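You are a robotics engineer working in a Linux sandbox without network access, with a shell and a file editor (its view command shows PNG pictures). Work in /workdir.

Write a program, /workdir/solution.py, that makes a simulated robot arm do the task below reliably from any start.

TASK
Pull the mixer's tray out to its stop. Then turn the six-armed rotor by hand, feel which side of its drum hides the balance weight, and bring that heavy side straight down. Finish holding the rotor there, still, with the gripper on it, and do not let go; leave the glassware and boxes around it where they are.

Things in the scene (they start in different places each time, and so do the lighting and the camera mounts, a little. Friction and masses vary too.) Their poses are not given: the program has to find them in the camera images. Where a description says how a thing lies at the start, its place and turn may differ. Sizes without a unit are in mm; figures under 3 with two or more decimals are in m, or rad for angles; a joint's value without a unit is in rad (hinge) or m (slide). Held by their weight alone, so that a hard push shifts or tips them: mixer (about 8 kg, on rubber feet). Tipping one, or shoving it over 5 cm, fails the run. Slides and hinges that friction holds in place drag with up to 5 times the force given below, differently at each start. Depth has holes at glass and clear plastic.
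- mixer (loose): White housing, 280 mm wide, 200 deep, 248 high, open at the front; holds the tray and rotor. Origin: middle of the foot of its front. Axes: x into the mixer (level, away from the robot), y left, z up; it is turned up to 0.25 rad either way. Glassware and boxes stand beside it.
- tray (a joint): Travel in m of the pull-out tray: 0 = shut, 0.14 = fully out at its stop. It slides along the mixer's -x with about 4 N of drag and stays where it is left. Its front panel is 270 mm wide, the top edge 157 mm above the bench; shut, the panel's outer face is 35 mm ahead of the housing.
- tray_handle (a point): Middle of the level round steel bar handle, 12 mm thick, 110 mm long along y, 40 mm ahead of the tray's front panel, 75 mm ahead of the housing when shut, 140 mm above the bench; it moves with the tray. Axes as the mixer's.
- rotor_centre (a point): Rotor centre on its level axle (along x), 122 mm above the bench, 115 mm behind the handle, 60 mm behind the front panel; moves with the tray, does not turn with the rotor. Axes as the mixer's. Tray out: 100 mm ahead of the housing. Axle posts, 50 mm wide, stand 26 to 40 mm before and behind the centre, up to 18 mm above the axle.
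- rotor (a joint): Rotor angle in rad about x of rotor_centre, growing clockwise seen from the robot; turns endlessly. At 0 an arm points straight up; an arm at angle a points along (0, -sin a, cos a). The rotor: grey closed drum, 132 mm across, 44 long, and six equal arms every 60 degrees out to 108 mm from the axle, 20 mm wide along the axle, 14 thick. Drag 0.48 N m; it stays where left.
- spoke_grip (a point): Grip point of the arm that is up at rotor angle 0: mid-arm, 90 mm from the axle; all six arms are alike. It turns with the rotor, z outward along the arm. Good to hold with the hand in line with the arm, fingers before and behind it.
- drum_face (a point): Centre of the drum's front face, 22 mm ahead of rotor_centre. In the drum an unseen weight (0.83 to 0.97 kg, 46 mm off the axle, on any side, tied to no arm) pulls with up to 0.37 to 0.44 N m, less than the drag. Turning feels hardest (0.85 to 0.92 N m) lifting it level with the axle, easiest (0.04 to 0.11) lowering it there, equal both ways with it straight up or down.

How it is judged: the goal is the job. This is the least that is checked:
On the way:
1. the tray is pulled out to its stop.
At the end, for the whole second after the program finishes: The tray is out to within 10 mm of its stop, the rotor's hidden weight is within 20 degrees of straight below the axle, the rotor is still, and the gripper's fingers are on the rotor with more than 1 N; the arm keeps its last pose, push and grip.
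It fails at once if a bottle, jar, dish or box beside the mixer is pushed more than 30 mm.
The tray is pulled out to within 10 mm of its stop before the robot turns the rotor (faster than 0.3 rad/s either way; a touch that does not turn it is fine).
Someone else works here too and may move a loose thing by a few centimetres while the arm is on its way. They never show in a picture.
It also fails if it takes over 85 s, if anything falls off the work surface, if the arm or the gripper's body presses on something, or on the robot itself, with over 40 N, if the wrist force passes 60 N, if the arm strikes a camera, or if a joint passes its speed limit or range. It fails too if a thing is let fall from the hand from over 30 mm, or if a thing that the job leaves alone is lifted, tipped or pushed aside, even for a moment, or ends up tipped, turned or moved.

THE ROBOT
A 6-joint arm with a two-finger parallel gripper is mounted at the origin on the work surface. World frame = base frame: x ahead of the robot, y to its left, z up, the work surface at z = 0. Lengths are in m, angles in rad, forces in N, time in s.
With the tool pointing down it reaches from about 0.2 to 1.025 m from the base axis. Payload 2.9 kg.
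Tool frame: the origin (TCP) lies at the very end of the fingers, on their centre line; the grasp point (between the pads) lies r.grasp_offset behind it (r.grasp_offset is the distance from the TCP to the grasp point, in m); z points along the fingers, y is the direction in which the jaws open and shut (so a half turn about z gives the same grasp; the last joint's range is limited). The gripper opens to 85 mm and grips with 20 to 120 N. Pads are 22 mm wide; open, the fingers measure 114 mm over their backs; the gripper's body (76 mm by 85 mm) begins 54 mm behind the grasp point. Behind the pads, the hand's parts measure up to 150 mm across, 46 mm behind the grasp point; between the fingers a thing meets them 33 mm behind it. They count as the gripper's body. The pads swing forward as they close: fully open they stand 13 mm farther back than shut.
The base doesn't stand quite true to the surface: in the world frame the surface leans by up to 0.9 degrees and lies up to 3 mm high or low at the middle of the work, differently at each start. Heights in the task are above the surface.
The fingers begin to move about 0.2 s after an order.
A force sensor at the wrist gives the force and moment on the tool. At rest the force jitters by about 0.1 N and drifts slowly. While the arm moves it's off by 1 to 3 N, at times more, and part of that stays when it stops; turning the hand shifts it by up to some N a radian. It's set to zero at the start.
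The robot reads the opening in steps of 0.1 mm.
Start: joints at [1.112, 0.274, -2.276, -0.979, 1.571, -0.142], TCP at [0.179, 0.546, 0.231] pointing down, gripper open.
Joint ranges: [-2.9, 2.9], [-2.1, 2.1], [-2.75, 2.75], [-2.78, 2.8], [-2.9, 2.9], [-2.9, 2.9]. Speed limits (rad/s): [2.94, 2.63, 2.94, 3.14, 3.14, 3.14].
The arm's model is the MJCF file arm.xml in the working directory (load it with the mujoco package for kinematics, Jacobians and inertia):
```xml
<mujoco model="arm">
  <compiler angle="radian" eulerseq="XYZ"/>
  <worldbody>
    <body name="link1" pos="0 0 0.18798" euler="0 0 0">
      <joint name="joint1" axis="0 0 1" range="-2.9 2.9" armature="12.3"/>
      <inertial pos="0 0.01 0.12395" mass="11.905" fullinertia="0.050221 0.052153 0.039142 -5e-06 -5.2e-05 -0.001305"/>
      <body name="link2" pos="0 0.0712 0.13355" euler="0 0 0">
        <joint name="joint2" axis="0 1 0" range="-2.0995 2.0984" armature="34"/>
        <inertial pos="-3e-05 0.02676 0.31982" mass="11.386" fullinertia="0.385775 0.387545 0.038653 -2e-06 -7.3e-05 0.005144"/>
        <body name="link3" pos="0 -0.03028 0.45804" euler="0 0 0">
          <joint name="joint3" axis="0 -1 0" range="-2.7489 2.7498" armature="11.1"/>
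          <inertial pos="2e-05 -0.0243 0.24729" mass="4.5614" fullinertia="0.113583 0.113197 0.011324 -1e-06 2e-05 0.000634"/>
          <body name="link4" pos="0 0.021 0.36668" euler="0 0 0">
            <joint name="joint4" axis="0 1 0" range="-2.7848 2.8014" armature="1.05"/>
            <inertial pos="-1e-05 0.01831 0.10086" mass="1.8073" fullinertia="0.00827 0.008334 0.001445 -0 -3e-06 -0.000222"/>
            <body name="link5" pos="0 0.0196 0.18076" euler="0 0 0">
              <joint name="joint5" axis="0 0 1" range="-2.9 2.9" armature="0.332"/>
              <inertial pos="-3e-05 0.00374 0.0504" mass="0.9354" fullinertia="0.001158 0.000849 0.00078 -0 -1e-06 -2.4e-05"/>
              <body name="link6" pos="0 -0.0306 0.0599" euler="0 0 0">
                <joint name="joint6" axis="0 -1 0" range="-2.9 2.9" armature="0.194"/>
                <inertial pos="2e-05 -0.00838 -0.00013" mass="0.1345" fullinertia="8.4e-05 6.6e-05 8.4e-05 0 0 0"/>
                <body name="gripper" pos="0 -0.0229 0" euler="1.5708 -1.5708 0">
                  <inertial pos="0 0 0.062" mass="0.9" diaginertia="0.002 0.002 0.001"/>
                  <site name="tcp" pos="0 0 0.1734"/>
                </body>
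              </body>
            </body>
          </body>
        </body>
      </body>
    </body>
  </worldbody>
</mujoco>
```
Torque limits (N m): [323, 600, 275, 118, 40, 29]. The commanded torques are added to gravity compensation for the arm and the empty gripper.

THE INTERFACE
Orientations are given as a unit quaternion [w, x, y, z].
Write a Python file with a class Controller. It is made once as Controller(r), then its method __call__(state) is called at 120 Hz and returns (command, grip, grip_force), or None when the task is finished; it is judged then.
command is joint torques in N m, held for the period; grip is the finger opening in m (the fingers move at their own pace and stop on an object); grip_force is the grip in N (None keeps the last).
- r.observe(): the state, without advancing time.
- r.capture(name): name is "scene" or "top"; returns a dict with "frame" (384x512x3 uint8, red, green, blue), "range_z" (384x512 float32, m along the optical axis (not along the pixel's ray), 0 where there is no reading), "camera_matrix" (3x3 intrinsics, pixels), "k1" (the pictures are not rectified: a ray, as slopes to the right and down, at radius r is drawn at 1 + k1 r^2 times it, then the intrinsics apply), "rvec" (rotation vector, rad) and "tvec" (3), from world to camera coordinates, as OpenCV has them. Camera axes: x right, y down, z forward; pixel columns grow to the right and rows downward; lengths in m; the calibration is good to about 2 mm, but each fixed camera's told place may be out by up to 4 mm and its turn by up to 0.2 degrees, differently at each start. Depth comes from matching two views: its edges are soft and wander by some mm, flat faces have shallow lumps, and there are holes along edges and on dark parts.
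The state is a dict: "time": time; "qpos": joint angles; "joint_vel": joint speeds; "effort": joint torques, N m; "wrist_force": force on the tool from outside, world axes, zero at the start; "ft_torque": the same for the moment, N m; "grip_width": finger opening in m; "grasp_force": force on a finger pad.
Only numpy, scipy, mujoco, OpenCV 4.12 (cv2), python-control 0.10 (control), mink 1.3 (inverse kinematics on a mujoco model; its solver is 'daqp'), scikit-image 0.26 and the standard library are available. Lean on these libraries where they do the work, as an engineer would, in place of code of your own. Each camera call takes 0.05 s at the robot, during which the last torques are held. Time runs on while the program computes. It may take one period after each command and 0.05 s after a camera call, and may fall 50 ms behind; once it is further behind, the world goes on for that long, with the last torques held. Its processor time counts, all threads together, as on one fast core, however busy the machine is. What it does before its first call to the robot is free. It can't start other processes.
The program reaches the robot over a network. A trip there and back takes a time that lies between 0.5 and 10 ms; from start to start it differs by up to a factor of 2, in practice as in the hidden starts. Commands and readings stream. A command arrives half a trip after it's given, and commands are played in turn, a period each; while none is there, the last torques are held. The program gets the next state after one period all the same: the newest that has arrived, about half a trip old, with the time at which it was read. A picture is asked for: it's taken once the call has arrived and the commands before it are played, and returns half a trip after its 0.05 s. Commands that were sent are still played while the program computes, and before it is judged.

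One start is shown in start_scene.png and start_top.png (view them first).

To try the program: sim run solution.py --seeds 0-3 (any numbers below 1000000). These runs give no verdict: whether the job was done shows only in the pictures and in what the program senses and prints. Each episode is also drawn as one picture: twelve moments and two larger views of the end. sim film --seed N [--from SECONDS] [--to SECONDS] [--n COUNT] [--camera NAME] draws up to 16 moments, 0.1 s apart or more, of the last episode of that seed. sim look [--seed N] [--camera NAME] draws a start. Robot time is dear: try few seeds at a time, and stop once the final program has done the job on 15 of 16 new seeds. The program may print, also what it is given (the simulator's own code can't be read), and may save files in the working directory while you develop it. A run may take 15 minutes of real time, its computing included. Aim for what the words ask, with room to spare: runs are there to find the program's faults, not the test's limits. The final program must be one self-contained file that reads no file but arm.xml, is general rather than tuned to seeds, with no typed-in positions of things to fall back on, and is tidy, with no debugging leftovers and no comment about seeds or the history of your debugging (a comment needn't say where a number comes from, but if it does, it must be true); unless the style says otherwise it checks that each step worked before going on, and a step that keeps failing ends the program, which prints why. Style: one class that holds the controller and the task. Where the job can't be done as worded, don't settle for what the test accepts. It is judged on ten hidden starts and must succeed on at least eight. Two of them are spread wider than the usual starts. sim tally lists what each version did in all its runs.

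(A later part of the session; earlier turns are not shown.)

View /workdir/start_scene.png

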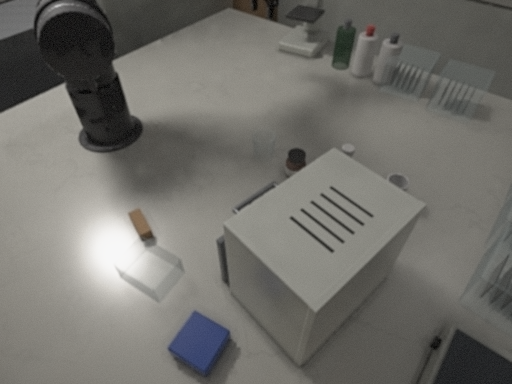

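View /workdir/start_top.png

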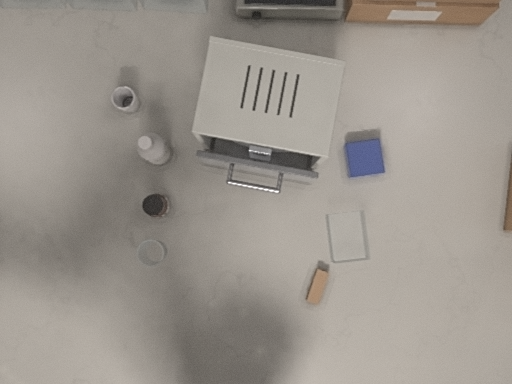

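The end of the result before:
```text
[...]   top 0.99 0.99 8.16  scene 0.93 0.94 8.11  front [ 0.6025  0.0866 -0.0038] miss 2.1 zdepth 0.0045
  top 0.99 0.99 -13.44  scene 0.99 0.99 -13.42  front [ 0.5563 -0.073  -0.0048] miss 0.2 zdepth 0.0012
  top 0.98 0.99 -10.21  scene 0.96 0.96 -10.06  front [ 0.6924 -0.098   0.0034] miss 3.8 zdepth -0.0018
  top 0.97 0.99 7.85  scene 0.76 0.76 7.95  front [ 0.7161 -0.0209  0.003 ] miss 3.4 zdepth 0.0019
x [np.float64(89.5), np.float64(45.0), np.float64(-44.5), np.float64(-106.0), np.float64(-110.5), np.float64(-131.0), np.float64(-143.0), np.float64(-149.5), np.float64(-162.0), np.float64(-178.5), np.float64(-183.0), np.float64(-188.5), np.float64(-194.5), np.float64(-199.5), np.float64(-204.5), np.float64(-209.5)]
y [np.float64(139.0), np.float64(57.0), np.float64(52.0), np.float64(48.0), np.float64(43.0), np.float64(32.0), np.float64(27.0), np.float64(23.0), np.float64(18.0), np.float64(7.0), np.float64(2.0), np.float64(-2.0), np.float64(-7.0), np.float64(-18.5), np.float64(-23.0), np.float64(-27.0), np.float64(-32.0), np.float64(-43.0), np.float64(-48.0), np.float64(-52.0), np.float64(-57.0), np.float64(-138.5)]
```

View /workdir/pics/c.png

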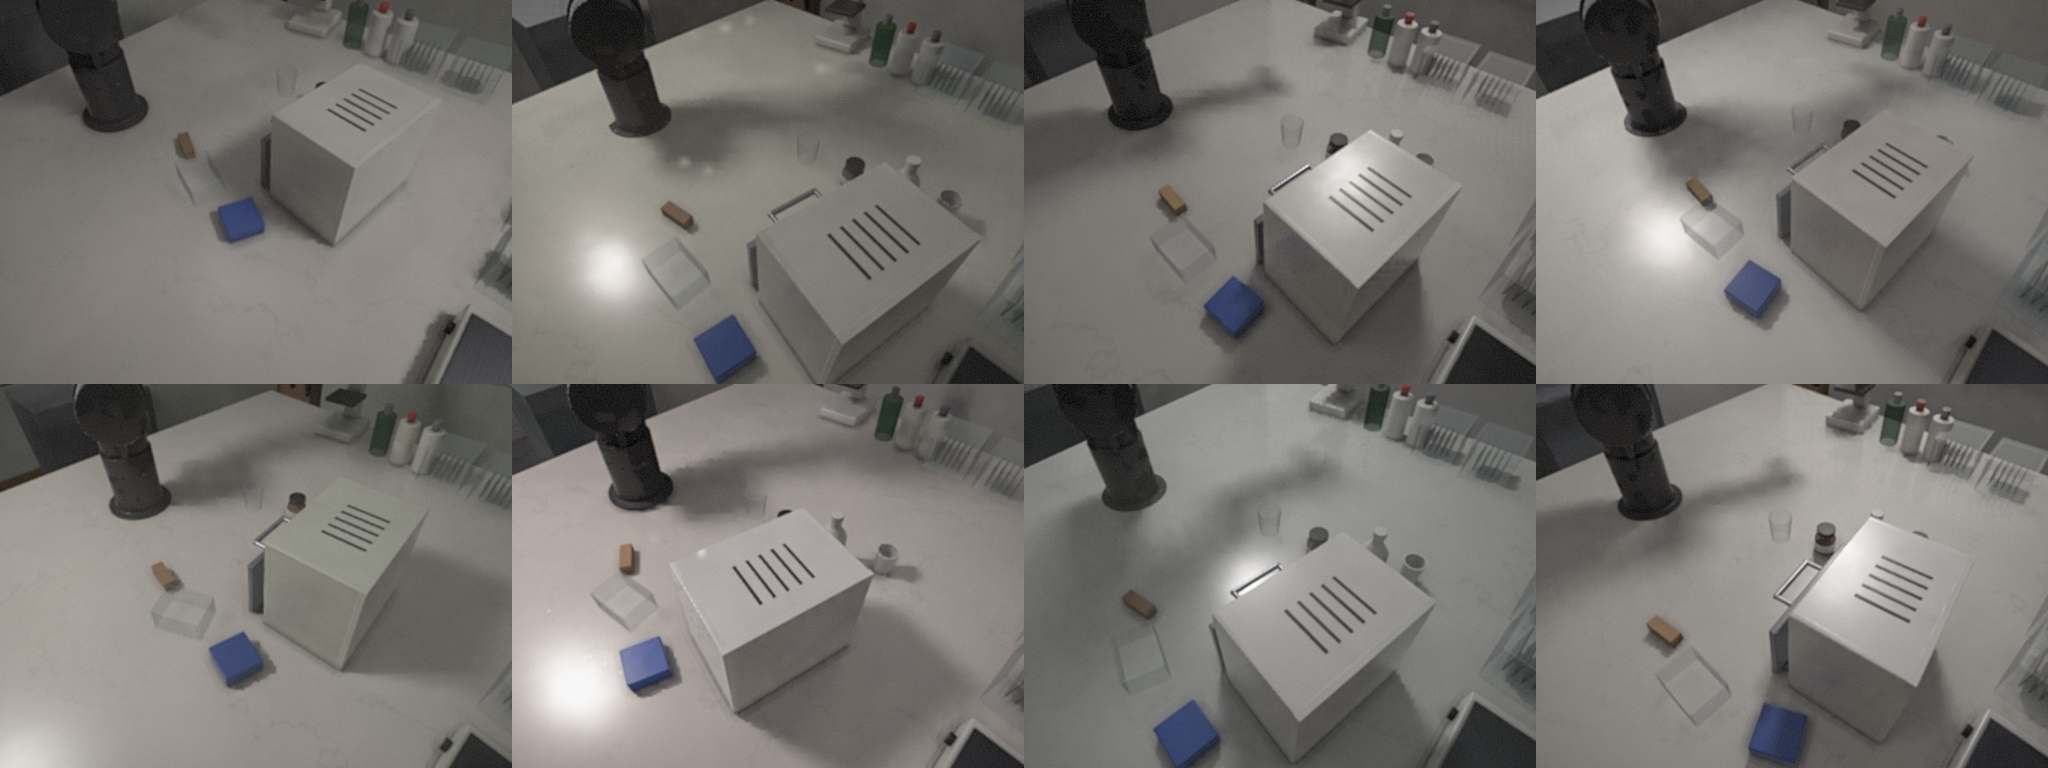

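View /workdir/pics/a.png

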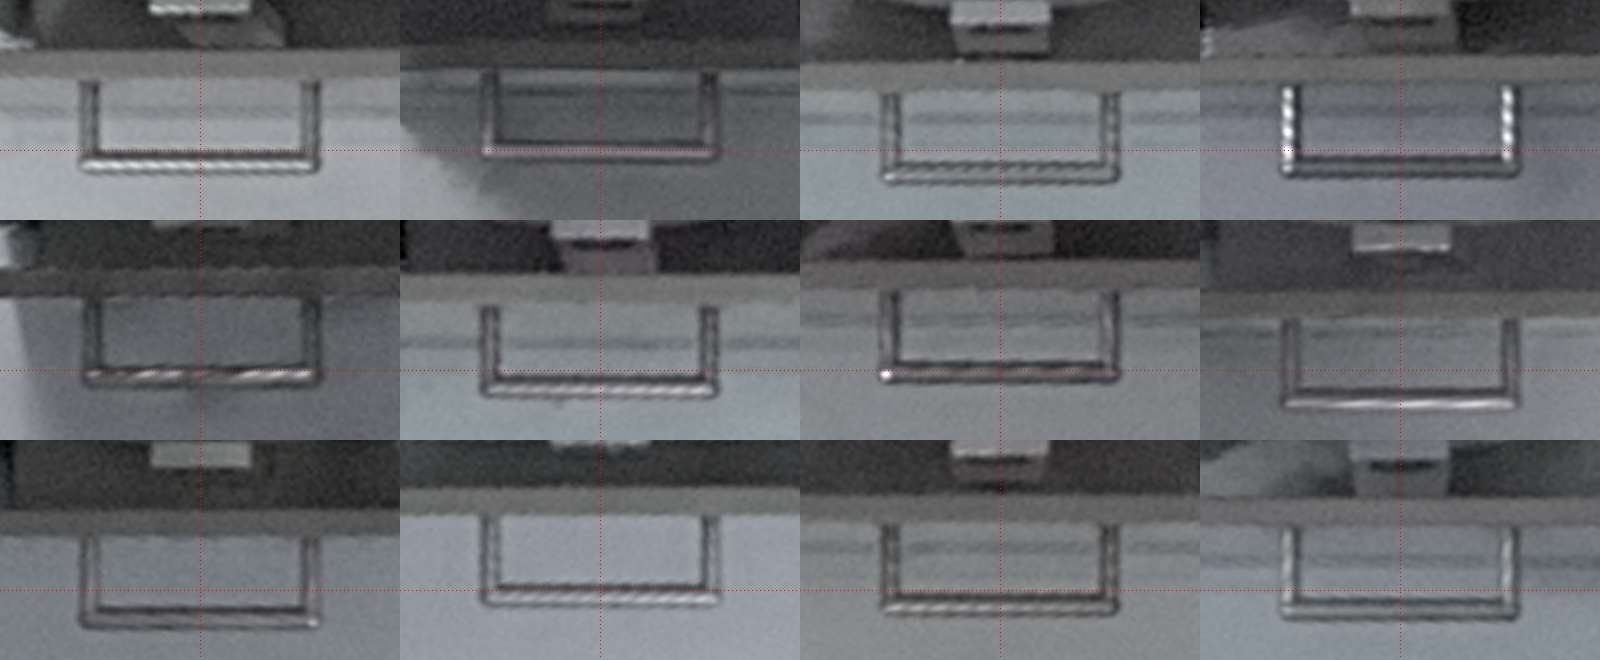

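```bash
cd /workdir; cat > k.py <<'E'
import mujoco,mink,numpy as np,time
from scipy.spatial.transform import Rotation as Ro
m=mujoco.MjModel.from_xml_path('arm.xml');c=mink.Configuration(m)
q0=np.array([1.112, 0.274, -2.276, -0.979, 1.571, -0.142])
t=mink.FrameTask('tcp','site',1,1)
def ik(p,R):
    c.update(np.array([0,.4,-2.2,-1.07,1.57,-1.57]))
    t.set_target(mink.SE3.from_rotation_and_translation(mink.SO3.from_matrix(R),np.array(p)))
    for i in range(40): c.integrate_inplace(mink.solve_ik(c,[t],1,'daqp',damping=1e-3,limits=[]),1)
    return c.q[2] if np.abs(t.compute_error(c)).max()<1e-3 else np.nan
D=np.array([[0,1,0],[1,0,0],[0,0,-1.]]).T
np.set_printoptions(precision=2,linewidth=200)
for x,y,yaw in[(.5,0,0),(.52,0,0),(.55,0,0),(.55,-.07,-.23),(.55,.0,.25),(.55,.0,-.25),(.52,.15,0),(.52,-.15,0),(.6,0,0),(.65,0,0)]:
    Z=Ro.from_euler('z',yaw).as_matrix();o=np.array([x,y,0]);print(x,y,yaw)
    for p in(0,-8,-15):
        out=[]
        for s in(-45,-35,-20,0,20,35,45):
            R=Z@Ro.from_euler('yx',[-p,s],degrees=True).as_matrix()@D
            out.append(ik(o+Z@[-.215,0,.14]+R[:,2]*.012,R))
        print('  handle p',p,np.array(out))
    out=[]
    for s in(-45,-30,-15,0,15,30,45):
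        R=Z@Ro.from_euler('x',s,degrees=True).as_matrix()@D
        out.append(ik(o+Z@[-.1,0,.122]-R[:,2]*.075,R))
    print('  rotor',np.array(out))
E
python k.py
```

```text
0.5 0 0
  handle p 0 [  nan   nan   nan   nan   nan -2.95 -3.45]
  handle p -8 [-2.91 -3.   -3.13 -3.12 -2.95 -2.82 -2.73]
  handle p -15 [-2.78 -2.85 -2.91 -2.91 -2.83 -2.73 -2.64]
  rotor [-2.62 -2.71 -2.75 -2.75 -2.71 -2.62 -2.48]
0.52 0 0
  handle p 0 [-3.05   nan   nan   nan -3.13 -2.92 -2.81]
  handle p -8 [-2.86 -2.93 -3.   -3.   -2.9  -2.79 -2.7 ]
  handle p -15 [-2.74 -2.8  -2.86 -2.86 -2.79 -2.69 -2.61]
  rotor [-2.57 -2.66 -2.7  -2.71 -2.67 -2.58 -2.45]
0.55 0 0
  handle p 0 [-2.94 -3.   -3.08 -3.13 -2.98 -2.86 -2.76]
  handle p -8 [-2.79 -2.85 -2.9  -2.9  -2.83 -2.73 -2.64]
  handle p -15 [-2.67 -2.73 -2.78 -2.78 -2.72 -2.63 -2.55]
  rotor [-2.51 -2.59 -2.63 -2.63 -2.6  -2.52 -2.4 ]
0.55 -0.07 -0.23
  handle p 0 [-2.8  -2.87 -2.97 -3.06 -3.05 -2.95 -2.87]
  handle p -8 [-2.67 -2.74 -2.83 -2.88 -2.87 -2.8  -2.73]
  handle p -15 [-2.56 -2.63 -2.71 -2.76 -2.75 -2.68 -2.62]
  rotor [-2.4  -2.51 -2.58 -2.62 -2.62 -2.58 -2.48]
0.55 0.0 0.25
  handle p 0 [-3.01 -3.14   nan -3.04 -2.82 -2.65 -2.53]
  handle p -8 [-3.03 -3.05 -3.02 -2.89 -2.71 -2.56 -2.45]
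  handle p -15 [-2.92 -2.92 -2.89 -2.78 -2.62 -2.48 -2.37]
  rotor [-2.73 -2.73 -2.7  -2.62 -2.51 -2.36 -2.18]
0.55 0.0 -0.25
  handle p 0 [-2.64 -2.74 -2.87 -3.04   nan   nan   nan]
  handle p -8 [-2.53 -2.63 -2.75 -2.88 -2.95 -2.93 -2.88]
  handle p -15 [-2.44 -2.54 -2.65 -2.76 -2.81 -2.79 -2.75]
  rotor [-2.27 -2.42 -2.54 -2.62 -2.67 -2.68 -2.63]
0.52 0.15 0
  handle p 0 [-2.63 -2.73 -2.87 -3.08   nan   nan   nan]
  handle p -8 [-2.52 -2.62 -2.76 -2.9  -2.99 -2.99 -2.94]
  handle p -15 [-2.43 -2.53 -2.66 -2.78 -2.85 -2.84 -2.8 ]
  rotor [-2.26 -2.42 -2.55 -2.64 -2.7  -2.72 -2.68]
0.52 -0.15 0
  handle p 0 [-3.     nan   nan -3.08 -2.82 -2.64 -2.52]
  handle p -8 [-3.08   nan -3.09 -2.91 -2.72 -2.56 -2.44]
  handle p -15 [-2.98 -2.98 -2.93 -2.8  -2.63 -2.48 -2.37]
  rotor [-2.77 -2.77 -2.73 -2.64 -2.52 -2.36 -2.18]
0.6 0 0
  handle p 0 [-2.79 -2.83 -2.87 -2.88 -2.84 -2.75 -2.67]
  handle p -8 [-2.67 -2.71 -2.75 -2.76 -2.71 -2.63 -2.55]
  handle p -15 [-2.55 -2.6  -2.65 -2.65 -2.6  -2.52 -2.44]
  rotor [-2.4  -2.46 -2.5  -2.5  -2.48 -2.41 -2.3 ]
0.65 0 0
  handle p 0 [-2.66 -2.69 -2.72 -2.73 -2.7  -2.64 -2.57]
  handle p -8 [-2.54 -2.58 -2.62 -2.62 -2.58 -2.51 -2.44]
  handle p -15 [-2.43 -2.48 -2.52 -2.52 -2.48 -2.4  -2.33]
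  rotor [-2.27 -2.34 -2.37 -2.37 -2.35 -2.29 -2.19]
```

```bash
cd /workdir; cat > k.py <<'E'
import mujoco,mink,numpy as np,time
from scipy.spatial.transform import Rotation as Ro
m=mujoco.MjModel.from_xml_path('arm.xml');c=mink.Configuration(m)
q0=np.array([1.112, 0.274, -2.276, -0.979, 1.571, -0.142])
t=mink.FrameTask('tcp','site',1,1)
def ik(p,R,s):
    c.update(np.array(s))
    t.set_target(mink.SE3.from_rotation_and_translation(mink.SO3.from_matrix(R),np.array(p)))
    for i in range(60): c.integrate_inplace(mink.solve_ik(c,[t],1,'daqp',damping=1e-2),1)
    return c.q.copy() if np.abs(t.compute_error(c)).max()<1e-3 else c.q*np.nan
D=np.array([[0,1,0],[1,0,0],[0,0,-1.]]).T
F=D@np.diag([-1,-1,1])
np.set_printoptions(precision=2,linewidth=200,suppress=True)
SA=[0,.2,-1.5,1.9,-1.57,-1.57];SS=[0,.2,-2.1,-.7,1.57,-1.57]
c.update(np.array(SA));print(c.get_transform_frame_to_world('tcp','site').as_matrix())
for x,y,yaw in[(.5,0,0),(.55,-.1,-.25),(.55,.2,-.25),(.65,0,0),(.65,.25,-.25),(.75,0,0),(.75,-.2,.25),(.8,.2,-.25)]:
    Z=Ro.from_euler('z',yaw).as_matrix();o=np.array([x,y,0]);print(x,y,yaw)
    for p in(20,30,45):
      print('  ',p,end='')
      for xx in(-.075,-.215):
        R=Z@Ro.from_euler('y',-p,degrees=True).as_matrix()@F
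        q=ik(o+Z@[xx,0,.14]+R[:,2]*.015,R,SA);print(q,'J4',c.data.xpos[4],'W',c.data.xpos[6],end='')
      print()
def path(a,b):
    P=[]
    for s in np.linspace(0,1,9):
        c.update(a+s*(b-a));print('   ',c.data.xpos[4],c.data.xpos[6],c.data.site_xpos[0])
R=Ro.from_euler('y',-30,degrees=True).as_matrix()@F
a=ik([.45,0,.33],R,SA);b=ik([.62,0,.36],D,SS);print(a,b);path(q0,a);print();path(a,b)
E
python k.py
```

```text
[[-0.   -0.44  0.9   0.55]
 [-1.    0.   -0.    0.08]
 [-0.   -0.9  -0.44  0.41]
 [ 0.    0.    0.    1.  ]]
0.5 0 0
   20[-0.23  0.71 -1.6   2.06 -1.65 -1.79] J4 [ 0.57 -0.07  0.42] W [0.36 0.   0.31][-0.39  0.51 -2.05  1.83 -1.7  -1.94] J4 [ 0.42 -0.11  0.42] W [0.22 0.   0.31]
   30[-0.26  0.6  -1.75  1.85 -1.7  -1.8 ] J4 [ 0.52 -0.07  0.44] W [0.33 0.   0.3 ][-0.47  0.4  -2.18  1.66 -1.8  -1.99] J4 [ 0.36 -0.11  0.43] W [0.19 0.   0.3 ]
   45[-0.3   0.45 -1.99  1.52 -1.78 -1.79] J4 [ 0.44 -0.07  0.46] W [0.3  0.   0.27][-0.65  0.27 -2.38  1.39 -2.01 -2.06] J4 [ 0.27 -0.13  0.44] W [0.16 0.   0.27]
0.55 -0.1 -0.25
   20[-0.35  0.81 -1.38  2.17 -1.61 -1.67] J4 [ 0.61 -0.16  0.42] W [ 0.42 -0.07  0.31][-0.41  0.59 -1.86  1.92 -1.63 -1.72] J4 [ 0.47 -0.14  0.42] W [ 0.28 -0.03  0.31]
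   30[-0.36  0.69 -1.55  1.94 -1.63 -1.67] J4 [ 0.56 -0.15  0.44] W [ 0.39 -0.06  0.3 ][-0.43  0.47 -2.    1.72 -1.66 -1.73] J4 [ 0.42 -0.13  0.44] W [ 0.25 -0.02  0.3 ]
   45[-0.38  0.54 -1.81  1.59 -1.66 -1.66] J4 [ 0.48 -0.13  0.46] W [ 0.35 -0.05  0.27][-0.48  0.31 -2.22  1.41 -1.73 -1.73] J4 [ 0.34 -0.11  0.46] W [ 0.22 -0.02  0.27]
0.55 0.2 -0.25
   20[ 0.35  0.95 -1.12  2.34 -1.38 -1.  ] J4 [0.63 0.3  0.41] W [0.42 0.23 0.31][ 0.57  0.81 -1.48  2.18 -1.32 -0.78] J4 [0.48 0.38 0.4 ] W [0.28 0.27 0.31]
   30[ 0.4   0.86 -1.27  2.15 -1.27 -0.99] J4 [0.58 0.31 0.42] W [0.39 0.24 0.3 ][ 0.64  0.76 -1.56  2.05 -1.17 -0.75] J4 [0.43 0.4  0.41] W [0.25 0.28 0.3 ]
   45[ 0.46  0.75 -1.47  1.84 -1.09 -1.02] J4 [0.51 0.32 0.44] W [0.35 0.25 0.27][ 0.74  0.71 -1.67  1.84 -0.94 -0.75] J4 [0.37 0.42 0.41] W [0.22 0.28 0.27]
0.65 0 0
   20[-0.16  1.   -0.98  2.38 -1.63 -1.72] J4 [ 0.72 -0.06  0.42] W [0.51 0.   0.31][-0.23  0.73 -1.57  2.08 -1.65 -1.78] J4 [ 0.58 -0.07  0.42] W [0.37 0.   0.31]
   30[-0.17  0.87 -1.2   2.13 -1.66 -1.72] J4 [ 0.67 -0.06  0.44] W [0.48 0.   0.3 ][-0.25  0.62 -1.72  1.87 -1.69 -1.79] J4 [ 0.53 -0.07  0.44] W [0.34 0.   0.3 ]
   45[-0.19  0.69 -1.51  1.74 -1.71 -1.71] J4 [ 0.59 -0.05  0.46] W [ 0.45 -0.    0.27][-0.29  0.46 -1.96  1.53 -1.77 -1.78] J4 [ 0.45 -0.07  0.46] W [0.31 0.   0.27]
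0.65 0.25 -0.25
   20[ 0.37  1.31 -0.35  2.76 -1.37 -0.98] J4 [0.73 0.35 0.41] W [0.52 0.28 0.31][ 0.55  1.02 -1.02  2.43 -1.32 -0.81] J4 [0.58 0.43 0.4 ] W [0.38 0.32 0.31]
   30[ 0.41  1.14 -0.68  2.47 -1.26 -0.98] J4 [0.68 0.36 0.42] W [0.49 0.29 0.3 ][ 0.6   0.94 -1.14  2.26 -1.19 -0.79] J4 [0.54 0.44 0.41] W [0.35 0.33 0.3 ]
   45[ 0.46  0.97 -1.01  2.09 -1.09 -1.02] J4 [0.61 0.37 0.44] W [0.45 0.3  0.27][ 0.67  0.86 -1.31  2.   -0.97 -0.82] J4 [0.47 0.45 0.41] W [0.32 0.33 0.27]
0.75 0 0
   20[nan nan nan nan nan nan] J4 [ 0.82 -0.05  0.42] W [0.6  0.   0.31][-0.18  0.91 -1.17  2.28 -1.63 -1.74] J4 [ 0.68 -0.06  0.42] W [0.47 0.   0.31]
   30[-0.14  1.13 -0.65  2.41 -1.64 -1.7 ] J4 [ 0.77 -0.05  0.44] W [0.58 0.   0.3 ][-0.19  0.79 -1.37  2.04 -1.67 -1.74] J4 [ 0.63 -0.06  0.44] W [ 0.44 -0.    0.3 ]
   45[-0.16  0.89 -1.11  1.94 -1.68 -1.68] J4 [ 0.69 -0.05  0.46] W [0.55 0.   0.27][-0.21  0.62 -1.64  1.67 -1.72 -1.72] J4 [ 0.55 -0.06  0.46] W [ 0.41 -0.    0.27]
0.75 -0.2 0.25
   20[nan nan nan nan nan nan] J4 [ 0.74 -0.34  0.39] W [ 0.56 -0.21  0.3 ][-0.67  1.17 -0.7   2.63 -1.85 -2.46] J4 [ 0.64 -0.43  0.39] W [ 0.48 -0.27  0.31]
   30[nan nan nan nan nan nan] J4 [ 0.74 -0.37  0.41] W [ 0.57 -0.23  0.29][-0.72  1.08 -0.88  2.44 -2.   -2.48] J4 [ 0.6  -0.45  0.4 ] W [ 0.45 -0.28  0.3 ]
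   45[-0.59  1.19 -0.58  2.36 -2.12 -2.24] J4 [ 0.69 -0.38  0.42] W [ 0.55 -0.25  0.27][-0.8   0.98 -1.1   2.17 -2.23 -2.46] J4 [ 0.53 -0.46  0.4 ] W [ 0.42 -0.28  0.27]
0.8 0.2 -0.25
   20[nan nan nan nan nan nan] J4 [0.79 0.23 0.4 ] W [0.57 0.2  0.29][ 0.34  1.34 -0.28  2.8  -1.38 -1.01] J4 [0.75 0.33 0.41] W [0.53 0.27 0.31]
   30[nan nan nan nan nan nan] J4 [0.78 0.25 0.43] W [0.58 0.22 0.29][ 0.37  1.15 -0.65  2.47 -1.27 -1.01] J4 [0.7  0.34 0.43] W [0.5  0.28 0.3 ]
   45[ 0.29  1.35 -0.15  2.5  -1.2  -1.17] J4 [0.76 0.29 0.45] W [0.6  0.25 0.27][ 0.42  0.97 -1.    2.08 -1.11 -1.06] J4 [0.63 0.35 0.44] W [0.47 0.28 0.27]
[-0.24  0.41 -1.43  2.36 -1.69 -1.78] [-0.13  0.13 -1.98 -0.54  1.57 -1.7 ]
    [0.09 0.32 0.46] [0.18 0.55 0.43] [0.18 0.55 0.23]
    [0.16 0.33 0.48] [0.29 0.51 0.37] [0.31 0.42 0.2 ]
    [0.24 0.32 0.49] [0.37 0.44 0.33] [0.41 0.28 0.22]
    [0.31 0.29 0.52] [0.42 0.35 0.31] [0.48 0.17 0.27]
    [0.38 0.25 0.54] [0.44 0.26 0.31] [0.54 0.09 0.31]
    [0.44 0.18 0.56] [0.44 0.18 0.32] [0.57 0.03 0.32]
    [0.49 0.11 0.59] [0.42 0.1  0.36] [ 0.57 -0.01  0.3 ]
    [0.52 0.02 0.62] [0.38 0.04 0.42] [ 0.52 -0.02  0.29]
    [ 0.54 -0.07  0.64] [0.35 0.   0.5 ] [0.45 0.   0.33]

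    [ 0.54 -0.07  0.64] [0.35 0.   0.5 ] [0.45 0.   0.33]
    [ 0.52 -0.06  0.64] [ 0.39 -0.02  0.44] [ 0.51 -0.1   0.31]
    [ 0.5  -0.05  0.63] [ 0.43 -0.03  0.4 ] [ 0.54 -0.18  0.34]
    [ 0.48 -0.04  0.63] [ 0.48 -0.04  0.38] [ 0.53 -0.23  0.38]
    [ 0.46 -0.03  0.62] [ 0.52 -0.05  0.39] [ 0.5  -0.24  0.39]
    [ 0.44 -0.02  0.61] [ 0.56 -0.05  0.4 ] [ 0.48 -0.22  0.37]
    [ 0.42 -0.01  0.6 ] [ 0.6  -0.04  0.44] [ 0.49 -0.16  0.33]
    [0.4 0.  0.6] [ 0.62 -0.02  0.49] [ 0.55 -0.09  0.32]
    [0.38 0.01 0.59] [0.62 0.   0.56] [ 0.62 -0.    0.36]
```

```bash
cd /workdir; cat > solution.py <<'E'
"""Pull out the mixer's tray, feel for the rotor's hidden weight and turn it to the bottom."""
import cv2
import mink
import mujoco
import numpy as np
from scipy.spatial.transform import Rotation

DT = 1 / 120

# The mixer, in its own frame (m).
LID_HEIGHT = 0.248
LID_SIZE = (0.200, 0.280)
VENTS = np.array([0.110, 0.0, LID_HEIGHT])   # middle of the lid's five slots, measured in pictures
HANDLE = np.array([-0.075, 0.0, 0.140])      # tray shut
PANEL_MIDDLE, PANEL_TOP = -0.029, 0.157      # tray shut
TRAVEL = 0.140
AXLE = np.array([-0.100, 0.0, 0.122])        # tray out
PITCH = np.pi / 3                            # between rotor arms

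# The hand.
DOWN = np.array([[0.0, 1, 0], [1, 0, 0], [0, 0, -1]])   # pointing down, jaws along x
WRIST_AHEAD = np.array([0, 0.2, -2.1, -0.7, 1.57, -1.57])
WRIST_TUCKED = np.array([0, 0.4, -1.5, 2.0, -1.57, -1.57])
CLEAR_HEIGHT = 0.37
GRIP_RADIUS = 0.092

KP, KD, KI = 500.0, 36.0, 2500.0


class Controller:
    def __init__(self, r):
        self.model = mujoco.MjModel.from_xml_path("arm.xml")
        self.plan = mink.Configuration(self.model)
        self.actual = mink.Configuration(self.model)
        self.tcp_task = mink.FrameTask("tcp", "site", position_cost=1.0, orientation_cost=1.0)
        self.limits = [mink.ConfigurationLimit(self.model)]
        self.vent_template = self.draw_vents()
        self.r = r
        self.state = r.observe()
        self.q_ref = self.state["qpos"].copy()
        self.q_last, self.v_last = self.q_ref.copy(), np.zeros(6)
        self.integral = np.zeros(6)
        self.p_ref, self.R_ref = self.forward(self.plan, self.q_ref)
        self.grip, self.grip_force = 0.04, 40.0
        self.wrench, self.zero = np.zeros(6), np.zeros(6)
        self.task = self.run()

    def __call__(self, state):
        self.state = state
        self.p, self.R = self.forward(self.actual, state["qpos"])
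        self.wrench += 0.3 * (np.r_[state["wrist_force"], state["ft_torque"]] - self.wrench)
        try:
            next(self.task)
        except StopIteration:
            return None
        except RuntimeError as reason:
            print(f"Stopped at {state['time']:.1f} s: {reason}")
            return None
        return self.servo(), self.grip, self.grip_force

    def run(self):
        yield from self.wait(0.1)
        yield from self.find_mixer()
        yield from self.open_tray()
        yield from self.touch_lid()

    # ---- tray

    def open_tray(self):
        pitch = self.handle_pitch()
        yield from self.move(self.p_ref + [0, 0, CLEAR_HEIGHT - self.p_ref[2]], self.R_ref, 0.9)
        p, R = self.handle_pose(pitch, self.travel, 0.07)
        yield from self.swing(np.r_[p[:2], CLEAR_HEIGHT], R, WRIST_TUCKED)
        yield from self.take_handle(pitch)
        yield from self.pull()
        self.grip = 0.04
        yield from self.comply(0.6, np.eye(3))
        yield from self.move(self.p_ref - 0.05 * self.R_ref[:, 2], self.R_ref, 0.7)
        yield from self.move(np.r_[self.p_ref[:2], CLEAR_HEIGHT], self.R_ref, 1.0)
        yield from self.swing(self.world([-0.24, 0, CLEAR_HEIGHT]), self.axes @ DOWN, WRIST_AHEAD)
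        yield from self.wait(0.2)
        yield from self.track_mixer()

    def handle_pitch(self):
        for pitch in np.radians([25, 35, 45, 55]):
            q = self.reach(*self.handle_pose(pitch, 0.0, 0.0), WRIST_TUCKED)
            if q is not None and q[2] < -1.1:
                break
        return pitch

    def handle_pose(self, pitch, travel, standoff):
        R = self.axes @ Rotation.from_euler("yz", [-pitch, 0]).as_matrix() @ DOWN @ np.diag([-1, -1, 1])
        return self.world(HANDLE - [travel, 0, 0]) + (0.016 - standoff) * R[:, 2], R

    def take_handle(self, pitch):
        for _ in range(4):
            self.grip = 0.04
            yield from self.move(*self.handle_pose(pitch, self.travel, 0.07))
            if (yield from self.track_mixer()):
                continue
            yield from self.tare()
            if not (yield from self.move(*self.handle_pose(pitch, self.travel, 0.0), 1.4, limit=10.0)):
                continue
            if (yield from self.track_mixer()):
                continue
            yield from self.tare()
            if (yield from self.pinch(0.012, 40.0, np.eye(3))):
                return
        raise RuntimeError("could not take hold of the tray's handle")

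    def pull(self):
        out = -self.axes[:, 0]
        across = np.eye(3) - np.outer(out, out)
        start, speed, drags = self.p_ref.copy(), 0.0, []
        while True:
            pulled = (self.p_ref - start) @ out
            left = TRAVEL - self.travel - pulled
            drag = -self.force @ out
            if pulled > 0.01 and left > 0.015:
                drags.append(drag)
            if drag > (np.median(drags[-60:]) + 9.0 if len(drags) > 20 else 32.0):
                break
            if left < -0.015:
                raise RuntimeError("the tray's stop was not felt")
            speed = min(speed + 0.15 * DT, np.clip(3.0 * (left - 0.008), 0.012, 0.07))
            yield from self.step(self.p_ref + speed * DT * out + self.give(across), self.R_ref)
        print("pull", pulled, left, np.median(drags))
        if left > 0.015:
            raise RuntimeError("the tray stuck short of its stop")

    def touch_lid(self):
        R, up = self.axes @ DOWN, self.axes[:, 2]
        self.grip = 0.0
        spot = self.world([0.04, 0, LID_HEIGHT])
        yield from self.move(spot + 0.05 * up, R)
        yield from self.move(spot + 0.014 * up, R, 0.6)
        yield from self.tare()
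        while self.force @ up < 3.0:
            if (self.p_ref - spot) @ up < -0.016:
                raise RuntimeError("the lid was not felt where it was seen")
            yield from self.step(self.p_ref - 0.012 * DT * up, R)
        print("lid", (self.p - spot) @ up)
        self.origin += ((self.p - spot) @ up) * up
        yield from self.move(spot + 0.04 * up, R, 0.6)

    # ---- seeing

    def world(self, local):
        return self.origin + self.axes @ np.asarray(local)

    def local(self, points):
        return (points - self.origin) @ self.axes

    def set_pose(self, vents, normal, yaw):
        y = np.cross(normal, [np.cos(yaw), np.sin(yaw), 0])
        y /= np.linalg.norm(y)
        self.yaw, self.axes = yaw, np.column_stack([np.cross(y, normal), y, normal])
        self.origin = vents - self.axes @ VENTS

    def look(self, name):
        yield from self.wait(0.1)
        picture = self.r.capture(name)
        picture["R"] = cv2.Rodrigues(picture["rvec"])[0]
        picture["eye"] = -picture["R"].T @ picture["tvec"]
        picture["distortion"] = np.array([picture["k1"], 0, 0, 0])
        return picture

    @staticmethod
    def cloud(picture, stride):
        depth = picture["range_z"][::stride, ::stride].astype(float)
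        pixels = np.dstack(np.mgrid[:depth.shape[0], :depth.shape[1]][::-1]) * float(stride)
        slopes = cv2.undistortPoints(pixels.reshape(-1, 1, 2), picture["camera_matrix"], picture["distortion"])
        rays = np.dstack([slopes.reshape(*depth.shape, 2), np.ones_like(depth)]) @ picture["R"]
        return picture["eye"] + rays * np.where(depth > 0, depth, np.nan)[..., None]

    @staticmethod
    def project(picture, points):
        seen = points @ picture["R"].T + picture["tvec"]
        slopes = seen[..., :2] / seen[..., 2:]
        slopes *= 1 + picture["k1"] * (slopes ** 2).sum(-1, keepdims=True)
        K = picture["camera_matrix"]
        return (slopes * np.diag(K)[:2] + K[:2, 2]).astype(np.float32)

    @staticmethod
    def fit_bench(cloud):
        points = cloud.reshape(-1, 3)[::5]
        points = points[(abs(points[:, 2]) < 0.035) & (np.hypot(points[:, 0] - 0.5, points[:, 1]) < 0.45)]
        A = np.column_stack([points[:, :2], np.ones(len(points))])
        near = np.ones(len(points), bool)
        for tolerance in (0.010, 0.005, 0.003, 0.003):
            plane = np.linalg.lstsq(A[near], points[near, 2], rcond=None)[0]
            near = abs(A @ plane - points[:, 2]) < tolerance
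        return plane

    @staticmethod
    def draw_vents():
        x, y = np.mgrid[-60:61, -70:71]
        slots = (abs(x) <= 45) & (abs(y) < 53) & (abs((y + 12.5) % 25 - 12.5) <= 2)
        return cv2.GaussianBlur(1 - slots.astype(np.float32), (0, 0), 1.5)

    def sight_vents(self, picture):
        grid = np.dstack(np.mgrid[-120:121, -130:131]) / 1000
        pixels = self.project(picture, self.world(VENTS) + grid @ self.axes[:, :2].T)
        grey = cv2.cvtColor(picture["frame"], cv2.COLOR_RGB2GRAY)
        lid = cv2.remap(grey, pixels, None, cv2.INTER_LINEAR)
        lid = lid / (cv2.morphologyEx(lid, cv2.MORPH_CLOSE, np.ones((13, 13))) + np.float32(1))
        best, warp = 0.0, None
        for turn in (0, -5, 5, -10, 10):
            spin = cv2.getRotationMatrix2D((130, 120), turn, 1)
            turned = cv2.warpAffine(lid, spin, lid.shape[::-1], flags=cv2.WARP_INVERSE_MAP | cv2.INTER_LINEAR,
                                    borderValue=1)
            _, score, _, corner = cv2.minMaxLoc(cv2.matchTemplate(turned, self.vent_template, cv2.TM_CCOEFF_NORMED))
            if score > best:
                best, warp = score, np.column_stack([spin[:, :2], spin @ [*corner, 1]]).astype(np.float32)
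            if best > 0.9:
                break
        try:
            score, warp = cv2.findTransformECC(self.vent_template, lid, warp, cv2.MOTION_EUCLIDEAN,
                                               (cv2.TERM_CRITERIA_COUNT | cv2.TERM_CRITERIA_EPS, 20, 1e-4), None, 1)
        except cv2.error:
            return None
        self.score = score
        if score < 0.88:
            return None
        column, row = warp @ [70, 60, 1]
        point = self.world(VENTS + [(row - 120) / 1000, (column - 130) / 1000, 0])
        return point, self.yaw - np.arctan2(warp[1, 0], warp[0, 0])

    def find_mixer(self):
        for _ in range(3):
            top = yield from self.look("top")
            cloud = self.cloud(top, 2)
            plane = self.fit_bench(cloud)
            scene = yield from self.look("scene")
            normal = np.r_[-(plane + self.fit_bench(self.cloud(scene, 2)))[:2] / 2, 1]
            normal /= np.linalg.norm(normal)
            height = cloud[..., 2] - cloud[..., :2] @ plane[:2] - plane[2]
            level = abs(height - LID_HEIGHT) < 0.012
            _, labels, stats, _ = cv2.connectedComponentsWithStats(level.astype(np.uint8), connectivity=4)
            for label in 1 + np.argsort(-stats[1:, cv2.CC_STAT_AREA])[:3]:
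                lid = cloud[labels == label]
                middle, size, turn = cv2.minAreaRect(lid[:, :2].astype(np.float32))
                if not np.allclose(sorted(size), LID_SIZE, atol=0.05):
                    continue
                self.set_pose(np.r_[middle, np.median(lid[:, 2])], normal, np.radians((turn + 45) % 90 - 45))
                yield from self.wait(0.05)
                sights = [self.sight_vents(picture) for picture in (top, scene)]
                if None in sights:
                    continue
                rays = [point - picture["eye"] for (point, _), picture in zip(sights, (top, scene))]
                off_ray = [np.eye(3) - np.outer(ray, ray) / (ray @ ray) for ray in rays]
                vents = np.linalg.solve(sum(off_ray), sum(P @ point for P, (point, _) in zip(off_ray, sights)))
                self.set_pose(vents, normal, np.mean([yaw for _, yaw in sights]))
                yield from self.wait(0.05)
                self.travel = self.see_travel(top)
                if self.travel is not None:
                    return
        raise RuntimeError("the mixer was not found in the pictures")

    def mixer_points(self, picture):
        points = self.local(self.cloud(picture, 1).reshape(-1, 3))
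        eye = self.local(picture["eye"])
        lid = (abs(points - VENTS) < [0.07, 0.11, 0.03]).all(1)
        return eye + (points - eye) * (eye[2] - LID_HEIGHT) / (eye[2] - np.median(points[lid, 2]))

    def see_travel(self, picture):
        x, y, z = self.mixer_points(picture).T
        edge = (x < -0.012) & (x > -0.2) & (abs(abs(y) - 0.095) < 0.025) & (abs(z - PANEL_TOP) < 0.025)
        if edge.sum() < 20:
            return None
        return float(np.clip(PANEL_MIDDLE - np.median(x[edge]), 0, TRAVEL))

    def track_mixer(self):
        sights = []
        for name in ("top", "scene"):
            sight = self.sight_vents((yield from self.look(name)))
            print(name, round(self.score, 2), None if sight is None else (self.local(sight[0]) - VENTS).round(4))
            if sight is not None:
                sights.append(sight)
        if not sights:
            return False
        vents, yaw = (np.mean(values, axis=0) for values in zip(*sights))
        moved = np.linalg.norm(vents - self.world(VENTS)) > 0.005 or abs(yaw - self.yaw) > 0.02
        if moved or len(sights) == 2:
            self.set_pose(vents, self.axes[:, 2], yaw)
        return moved

    # ---- moving

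    @property
    def force(self):
        return (self.wrench - self.zero)[:3]

    def wait(self, seconds):
        for _ in range(round(seconds / DT)):
            yield

    def tare(self):
        yield from self.wait(0.1)
        readings = []
        for _ in self.wait(0.1):
            readings.append(self.wrench.copy())
            yield
        self.zero = np.mean(readings, axis=0)

    def give(self, directions):
        force = directions @ self.force
        size = np.linalg.norm(force)
        return force * max(0.0, 1 - 1.5 / max(size, 1e-9)) * DT / 1500.0

    def comply(self, seconds, directions):
        for _ in self.wait(seconds):
            yield from self.step(self.p_ref + self.give(directions), self.R_ref)

    def pinch(self, thickness, force, directions):
        self.grip, self.grip_force = 0.0, force
        for _ in range(30):
            yield from self.comply(0.05, directions)
            if self.state["grasp_force"] > 0.6 * force:
                break
        yield from self.comply(0.2, directions)
        print("pinch", self.state["grip_width"], self.state["grasp_force"])
        return abs(self.state["grip_width"] - thickness) < 0.004

    @staticmethod
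    def ramp(seconds):
        s = np.linspace(0, 1, max(2, round(seconds / DT)) + 1)[1:]
        return s ** 3 * (10 - 15 * s + 6 * s ** 2)

    def move(self, p, R, seconds=None, limit=np.inf):
        p0, R0 = self.p_ref, self.R_ref
        turn = Rotation.from_matrix(R @ R0.T).as_rotvec()
        seconds = seconds or 0.4 + max(np.linalg.norm(p - p0) / 0.25, np.linalg.norm(turn) / 1.2)
        for s in self.ramp(seconds):
            if np.linalg.norm(self.force) > limit:
                return False
            yield from self.step(p0 + s * (p - p0), cv2.Rodrigues(s * turn)[0] @ R0)
        return True

    def swing(self, p, R, posture):
        q0, q1 = self.q_ref, self.reach(p, R, posture)
        if q1 is None:
            raise RuntimeError("the mixer is out of reach")
        for s in self.ramp(0.4 + np.abs(q1 - q0).max() / 1.3):
            self.q_ref = q0 + s * (q1 - q0)
            yield
        self.p_ref, self.R_ref = p, R

    def step(self, p, R):
        self.p_ref, self.R_ref = p, R
        self.q_ref, miss = self.inverse(p, R, self.q_ref, 2, 1e-6)
        if miss > 0.005:
            raise RuntimeError("the path leaves the arm's reach")
        yield

    def reach(self, p, R, posture):
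        q, miss = self.inverse(p, R, posture, 25, 1e-2)
        q, miss = self.inverse(p, R, q, 3, 1e-6)
        return q if miss < 1e-4 else None

    def inverse(self, p, R, q, iterations, damping):
        self.plan.update(q)
        self.tcp_task.set_target(mink.SE3.from_rotation_and_translation(mink.SO3.from_matrix(R), p))
        for _ in range(iterations):
            velocity = mink.solve_ik(self.plan, [self.tcp_task], 1.0, "daqp", damping, limits=self.limits)
            self.plan.integrate_inplace(velocity, 1.0)
        return self.plan.q, np.abs(self.tcp_task.compute_error(self.plan)).max()

    @staticmethod
    def forward(configuration, q):
        configuration.update(q)
        site = configuration.data.site("tcp")
        return site.xpos.copy(), site.xmat.reshape(3, 3).copy()

    def servo(self):
        v = (self.q_ref - self.q_last) / DT
        a = np.clip((v - self.v_last) / DT, -6, 6)
        error = self.q_last - v * DT - self.state["qpos"]
        self.integral = np.clip(self.integral + KI * error * DT, -3, 3)
        data = self.actual.data
        data.qvel[:] = self.state["joint_vel"]
        data.qacc[:] = a + KP * error + KD * (self.v_last - data.qvel) + self.integral
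        self.q_last, self.v_last = self.q_ref, v
        self.model.opt.gravity[:] = 0
        self.model.opt.disableflags |= mujoco.mjtDisableBit.mjDSBL_CONSTRAINT
        mujoco.mj_inverse(self.model, data)
        return data.qfrc_inverse.copy()
E
cat > devtail.py <<'E'


import pickle, time as _t
_Base = Controller
class Controller(_Base):
    def __init__(self, r):
        self.log=[]; self.pics=[]; self.marks=[]
        super().__init__(r)
    def look(self, name):
        pic = yield from super().look(name)
        self.pics.append((name, self.state['time'], dict(pic), getattr(self,'origin',np.zeros(3)).copy(), getattr(self,'axes',np.eye(3)).copy()))
        return pic
    def __call__(self, s):
        t0=_t.process_time()
        out = super().__call__(s)
        self.log.append(np.r_[s['time'], s['qpos'], s['joint_vel'], s['effort'], s['wrist_force'], s['ft_torque'], s['grip_width'], s['grasp_force'], self.q_ref, out[0] if out else np.zeros(6), self.p, self.p_ref, self.R.ravel(), self.zero, _t.process_time()-t0])
        if out is None:
            k=[x for x in self.pics[:1]]
            name='data/run_%d_%d.pkl'%(_t.time()%100000, abs(self.pics[0][2]['tvec'][0])*1e5)
            print(name, 'origin', self.origin.round(3), 'yaw', round(self.yaw,3), 'travel', round(self.travel,4))
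            pickle.dump(dict(log=np.array(self.log), pics=self.pics, origin=self.origin, axes=self.axes, extra={k:getattr(self,k) for k in('samples','axle','strokes') if hasattr(self,k)}), open(name,'wb'))
        return out
E
cat > t1.py <<'E'
import pickle,glob,numpy as np,time
from solution import *
class R:
    def __init__(s,d): s.d=d;s.grasp_offset=.0187
    def observe(s): return dict(qpos=np.array([1.112, 0.274, -2.276, -0.979, 1.571, -0.142]))
    def capture(s,n): return dict(s.d[n][0])
for f,tr in zip(sorted(glob.glob('data/g*.pkl')),[6,.5,11,8,3,7,1,15,13,3,7,9]):
    c=Controller(R(pickle.load(open(f,'rb'))));t=time.process_time()
    list(c.find_mixer());print(c.origin.round(4),round(c.yaw,3),round(c.travel*1000,1),tr,round(c.score,2),round(time.process_time()-t,3),np.degrees(c.handle_pitch()))
E
OMP_NUM_THREADS=1 OPENBLAS_NUM_THREADS=1 python t1.py
```

```text
[ 0.6495  0.1979 -0.0069] 0.226 6.5 6 0.96 0.404 35.0
[ 0.6437 -0.0706  0.0012] 0.042 1.2 0.5 0.94 0.471 25.0
[ 0.6823 -0.0811  0.0072] -0.244 8.9 11 0.99 0.517 35.0
[ 0.6876 -0.0023  0.0044] -0.206 6.8 8 0.97 0.662 35.0
[0.5994 0.1738 0.0048] -0.14 5.6 3 0.97 0.64 25.0
[ 0.7372 -0.0309  0.005 ] -0.211 11.3 7 0.98 0.601 45.0
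[ 0.6923 -0.01   -0.0014] -0.108 2.3 1 0.97 0.749 35.0
[0.6573 0.0562 0.0039] -0.06 15.6 15 0.98 0.765 35.0
[ 0.6025  0.0865 -0.0038] 0.142 11.7 13 0.96 0.59 25.0
[ 0.5562 -0.0728 -0.0048] -0.234 0.9 3 1.0 0.497 25.0
[ 0.6919 -0.0981  0.0039] -0.177 7.9 7 0.99 1.121 45.0
[ 0.7147 -0.0217  0.0044] 0.138 7.0 9 0.97 1.681 45.0
```

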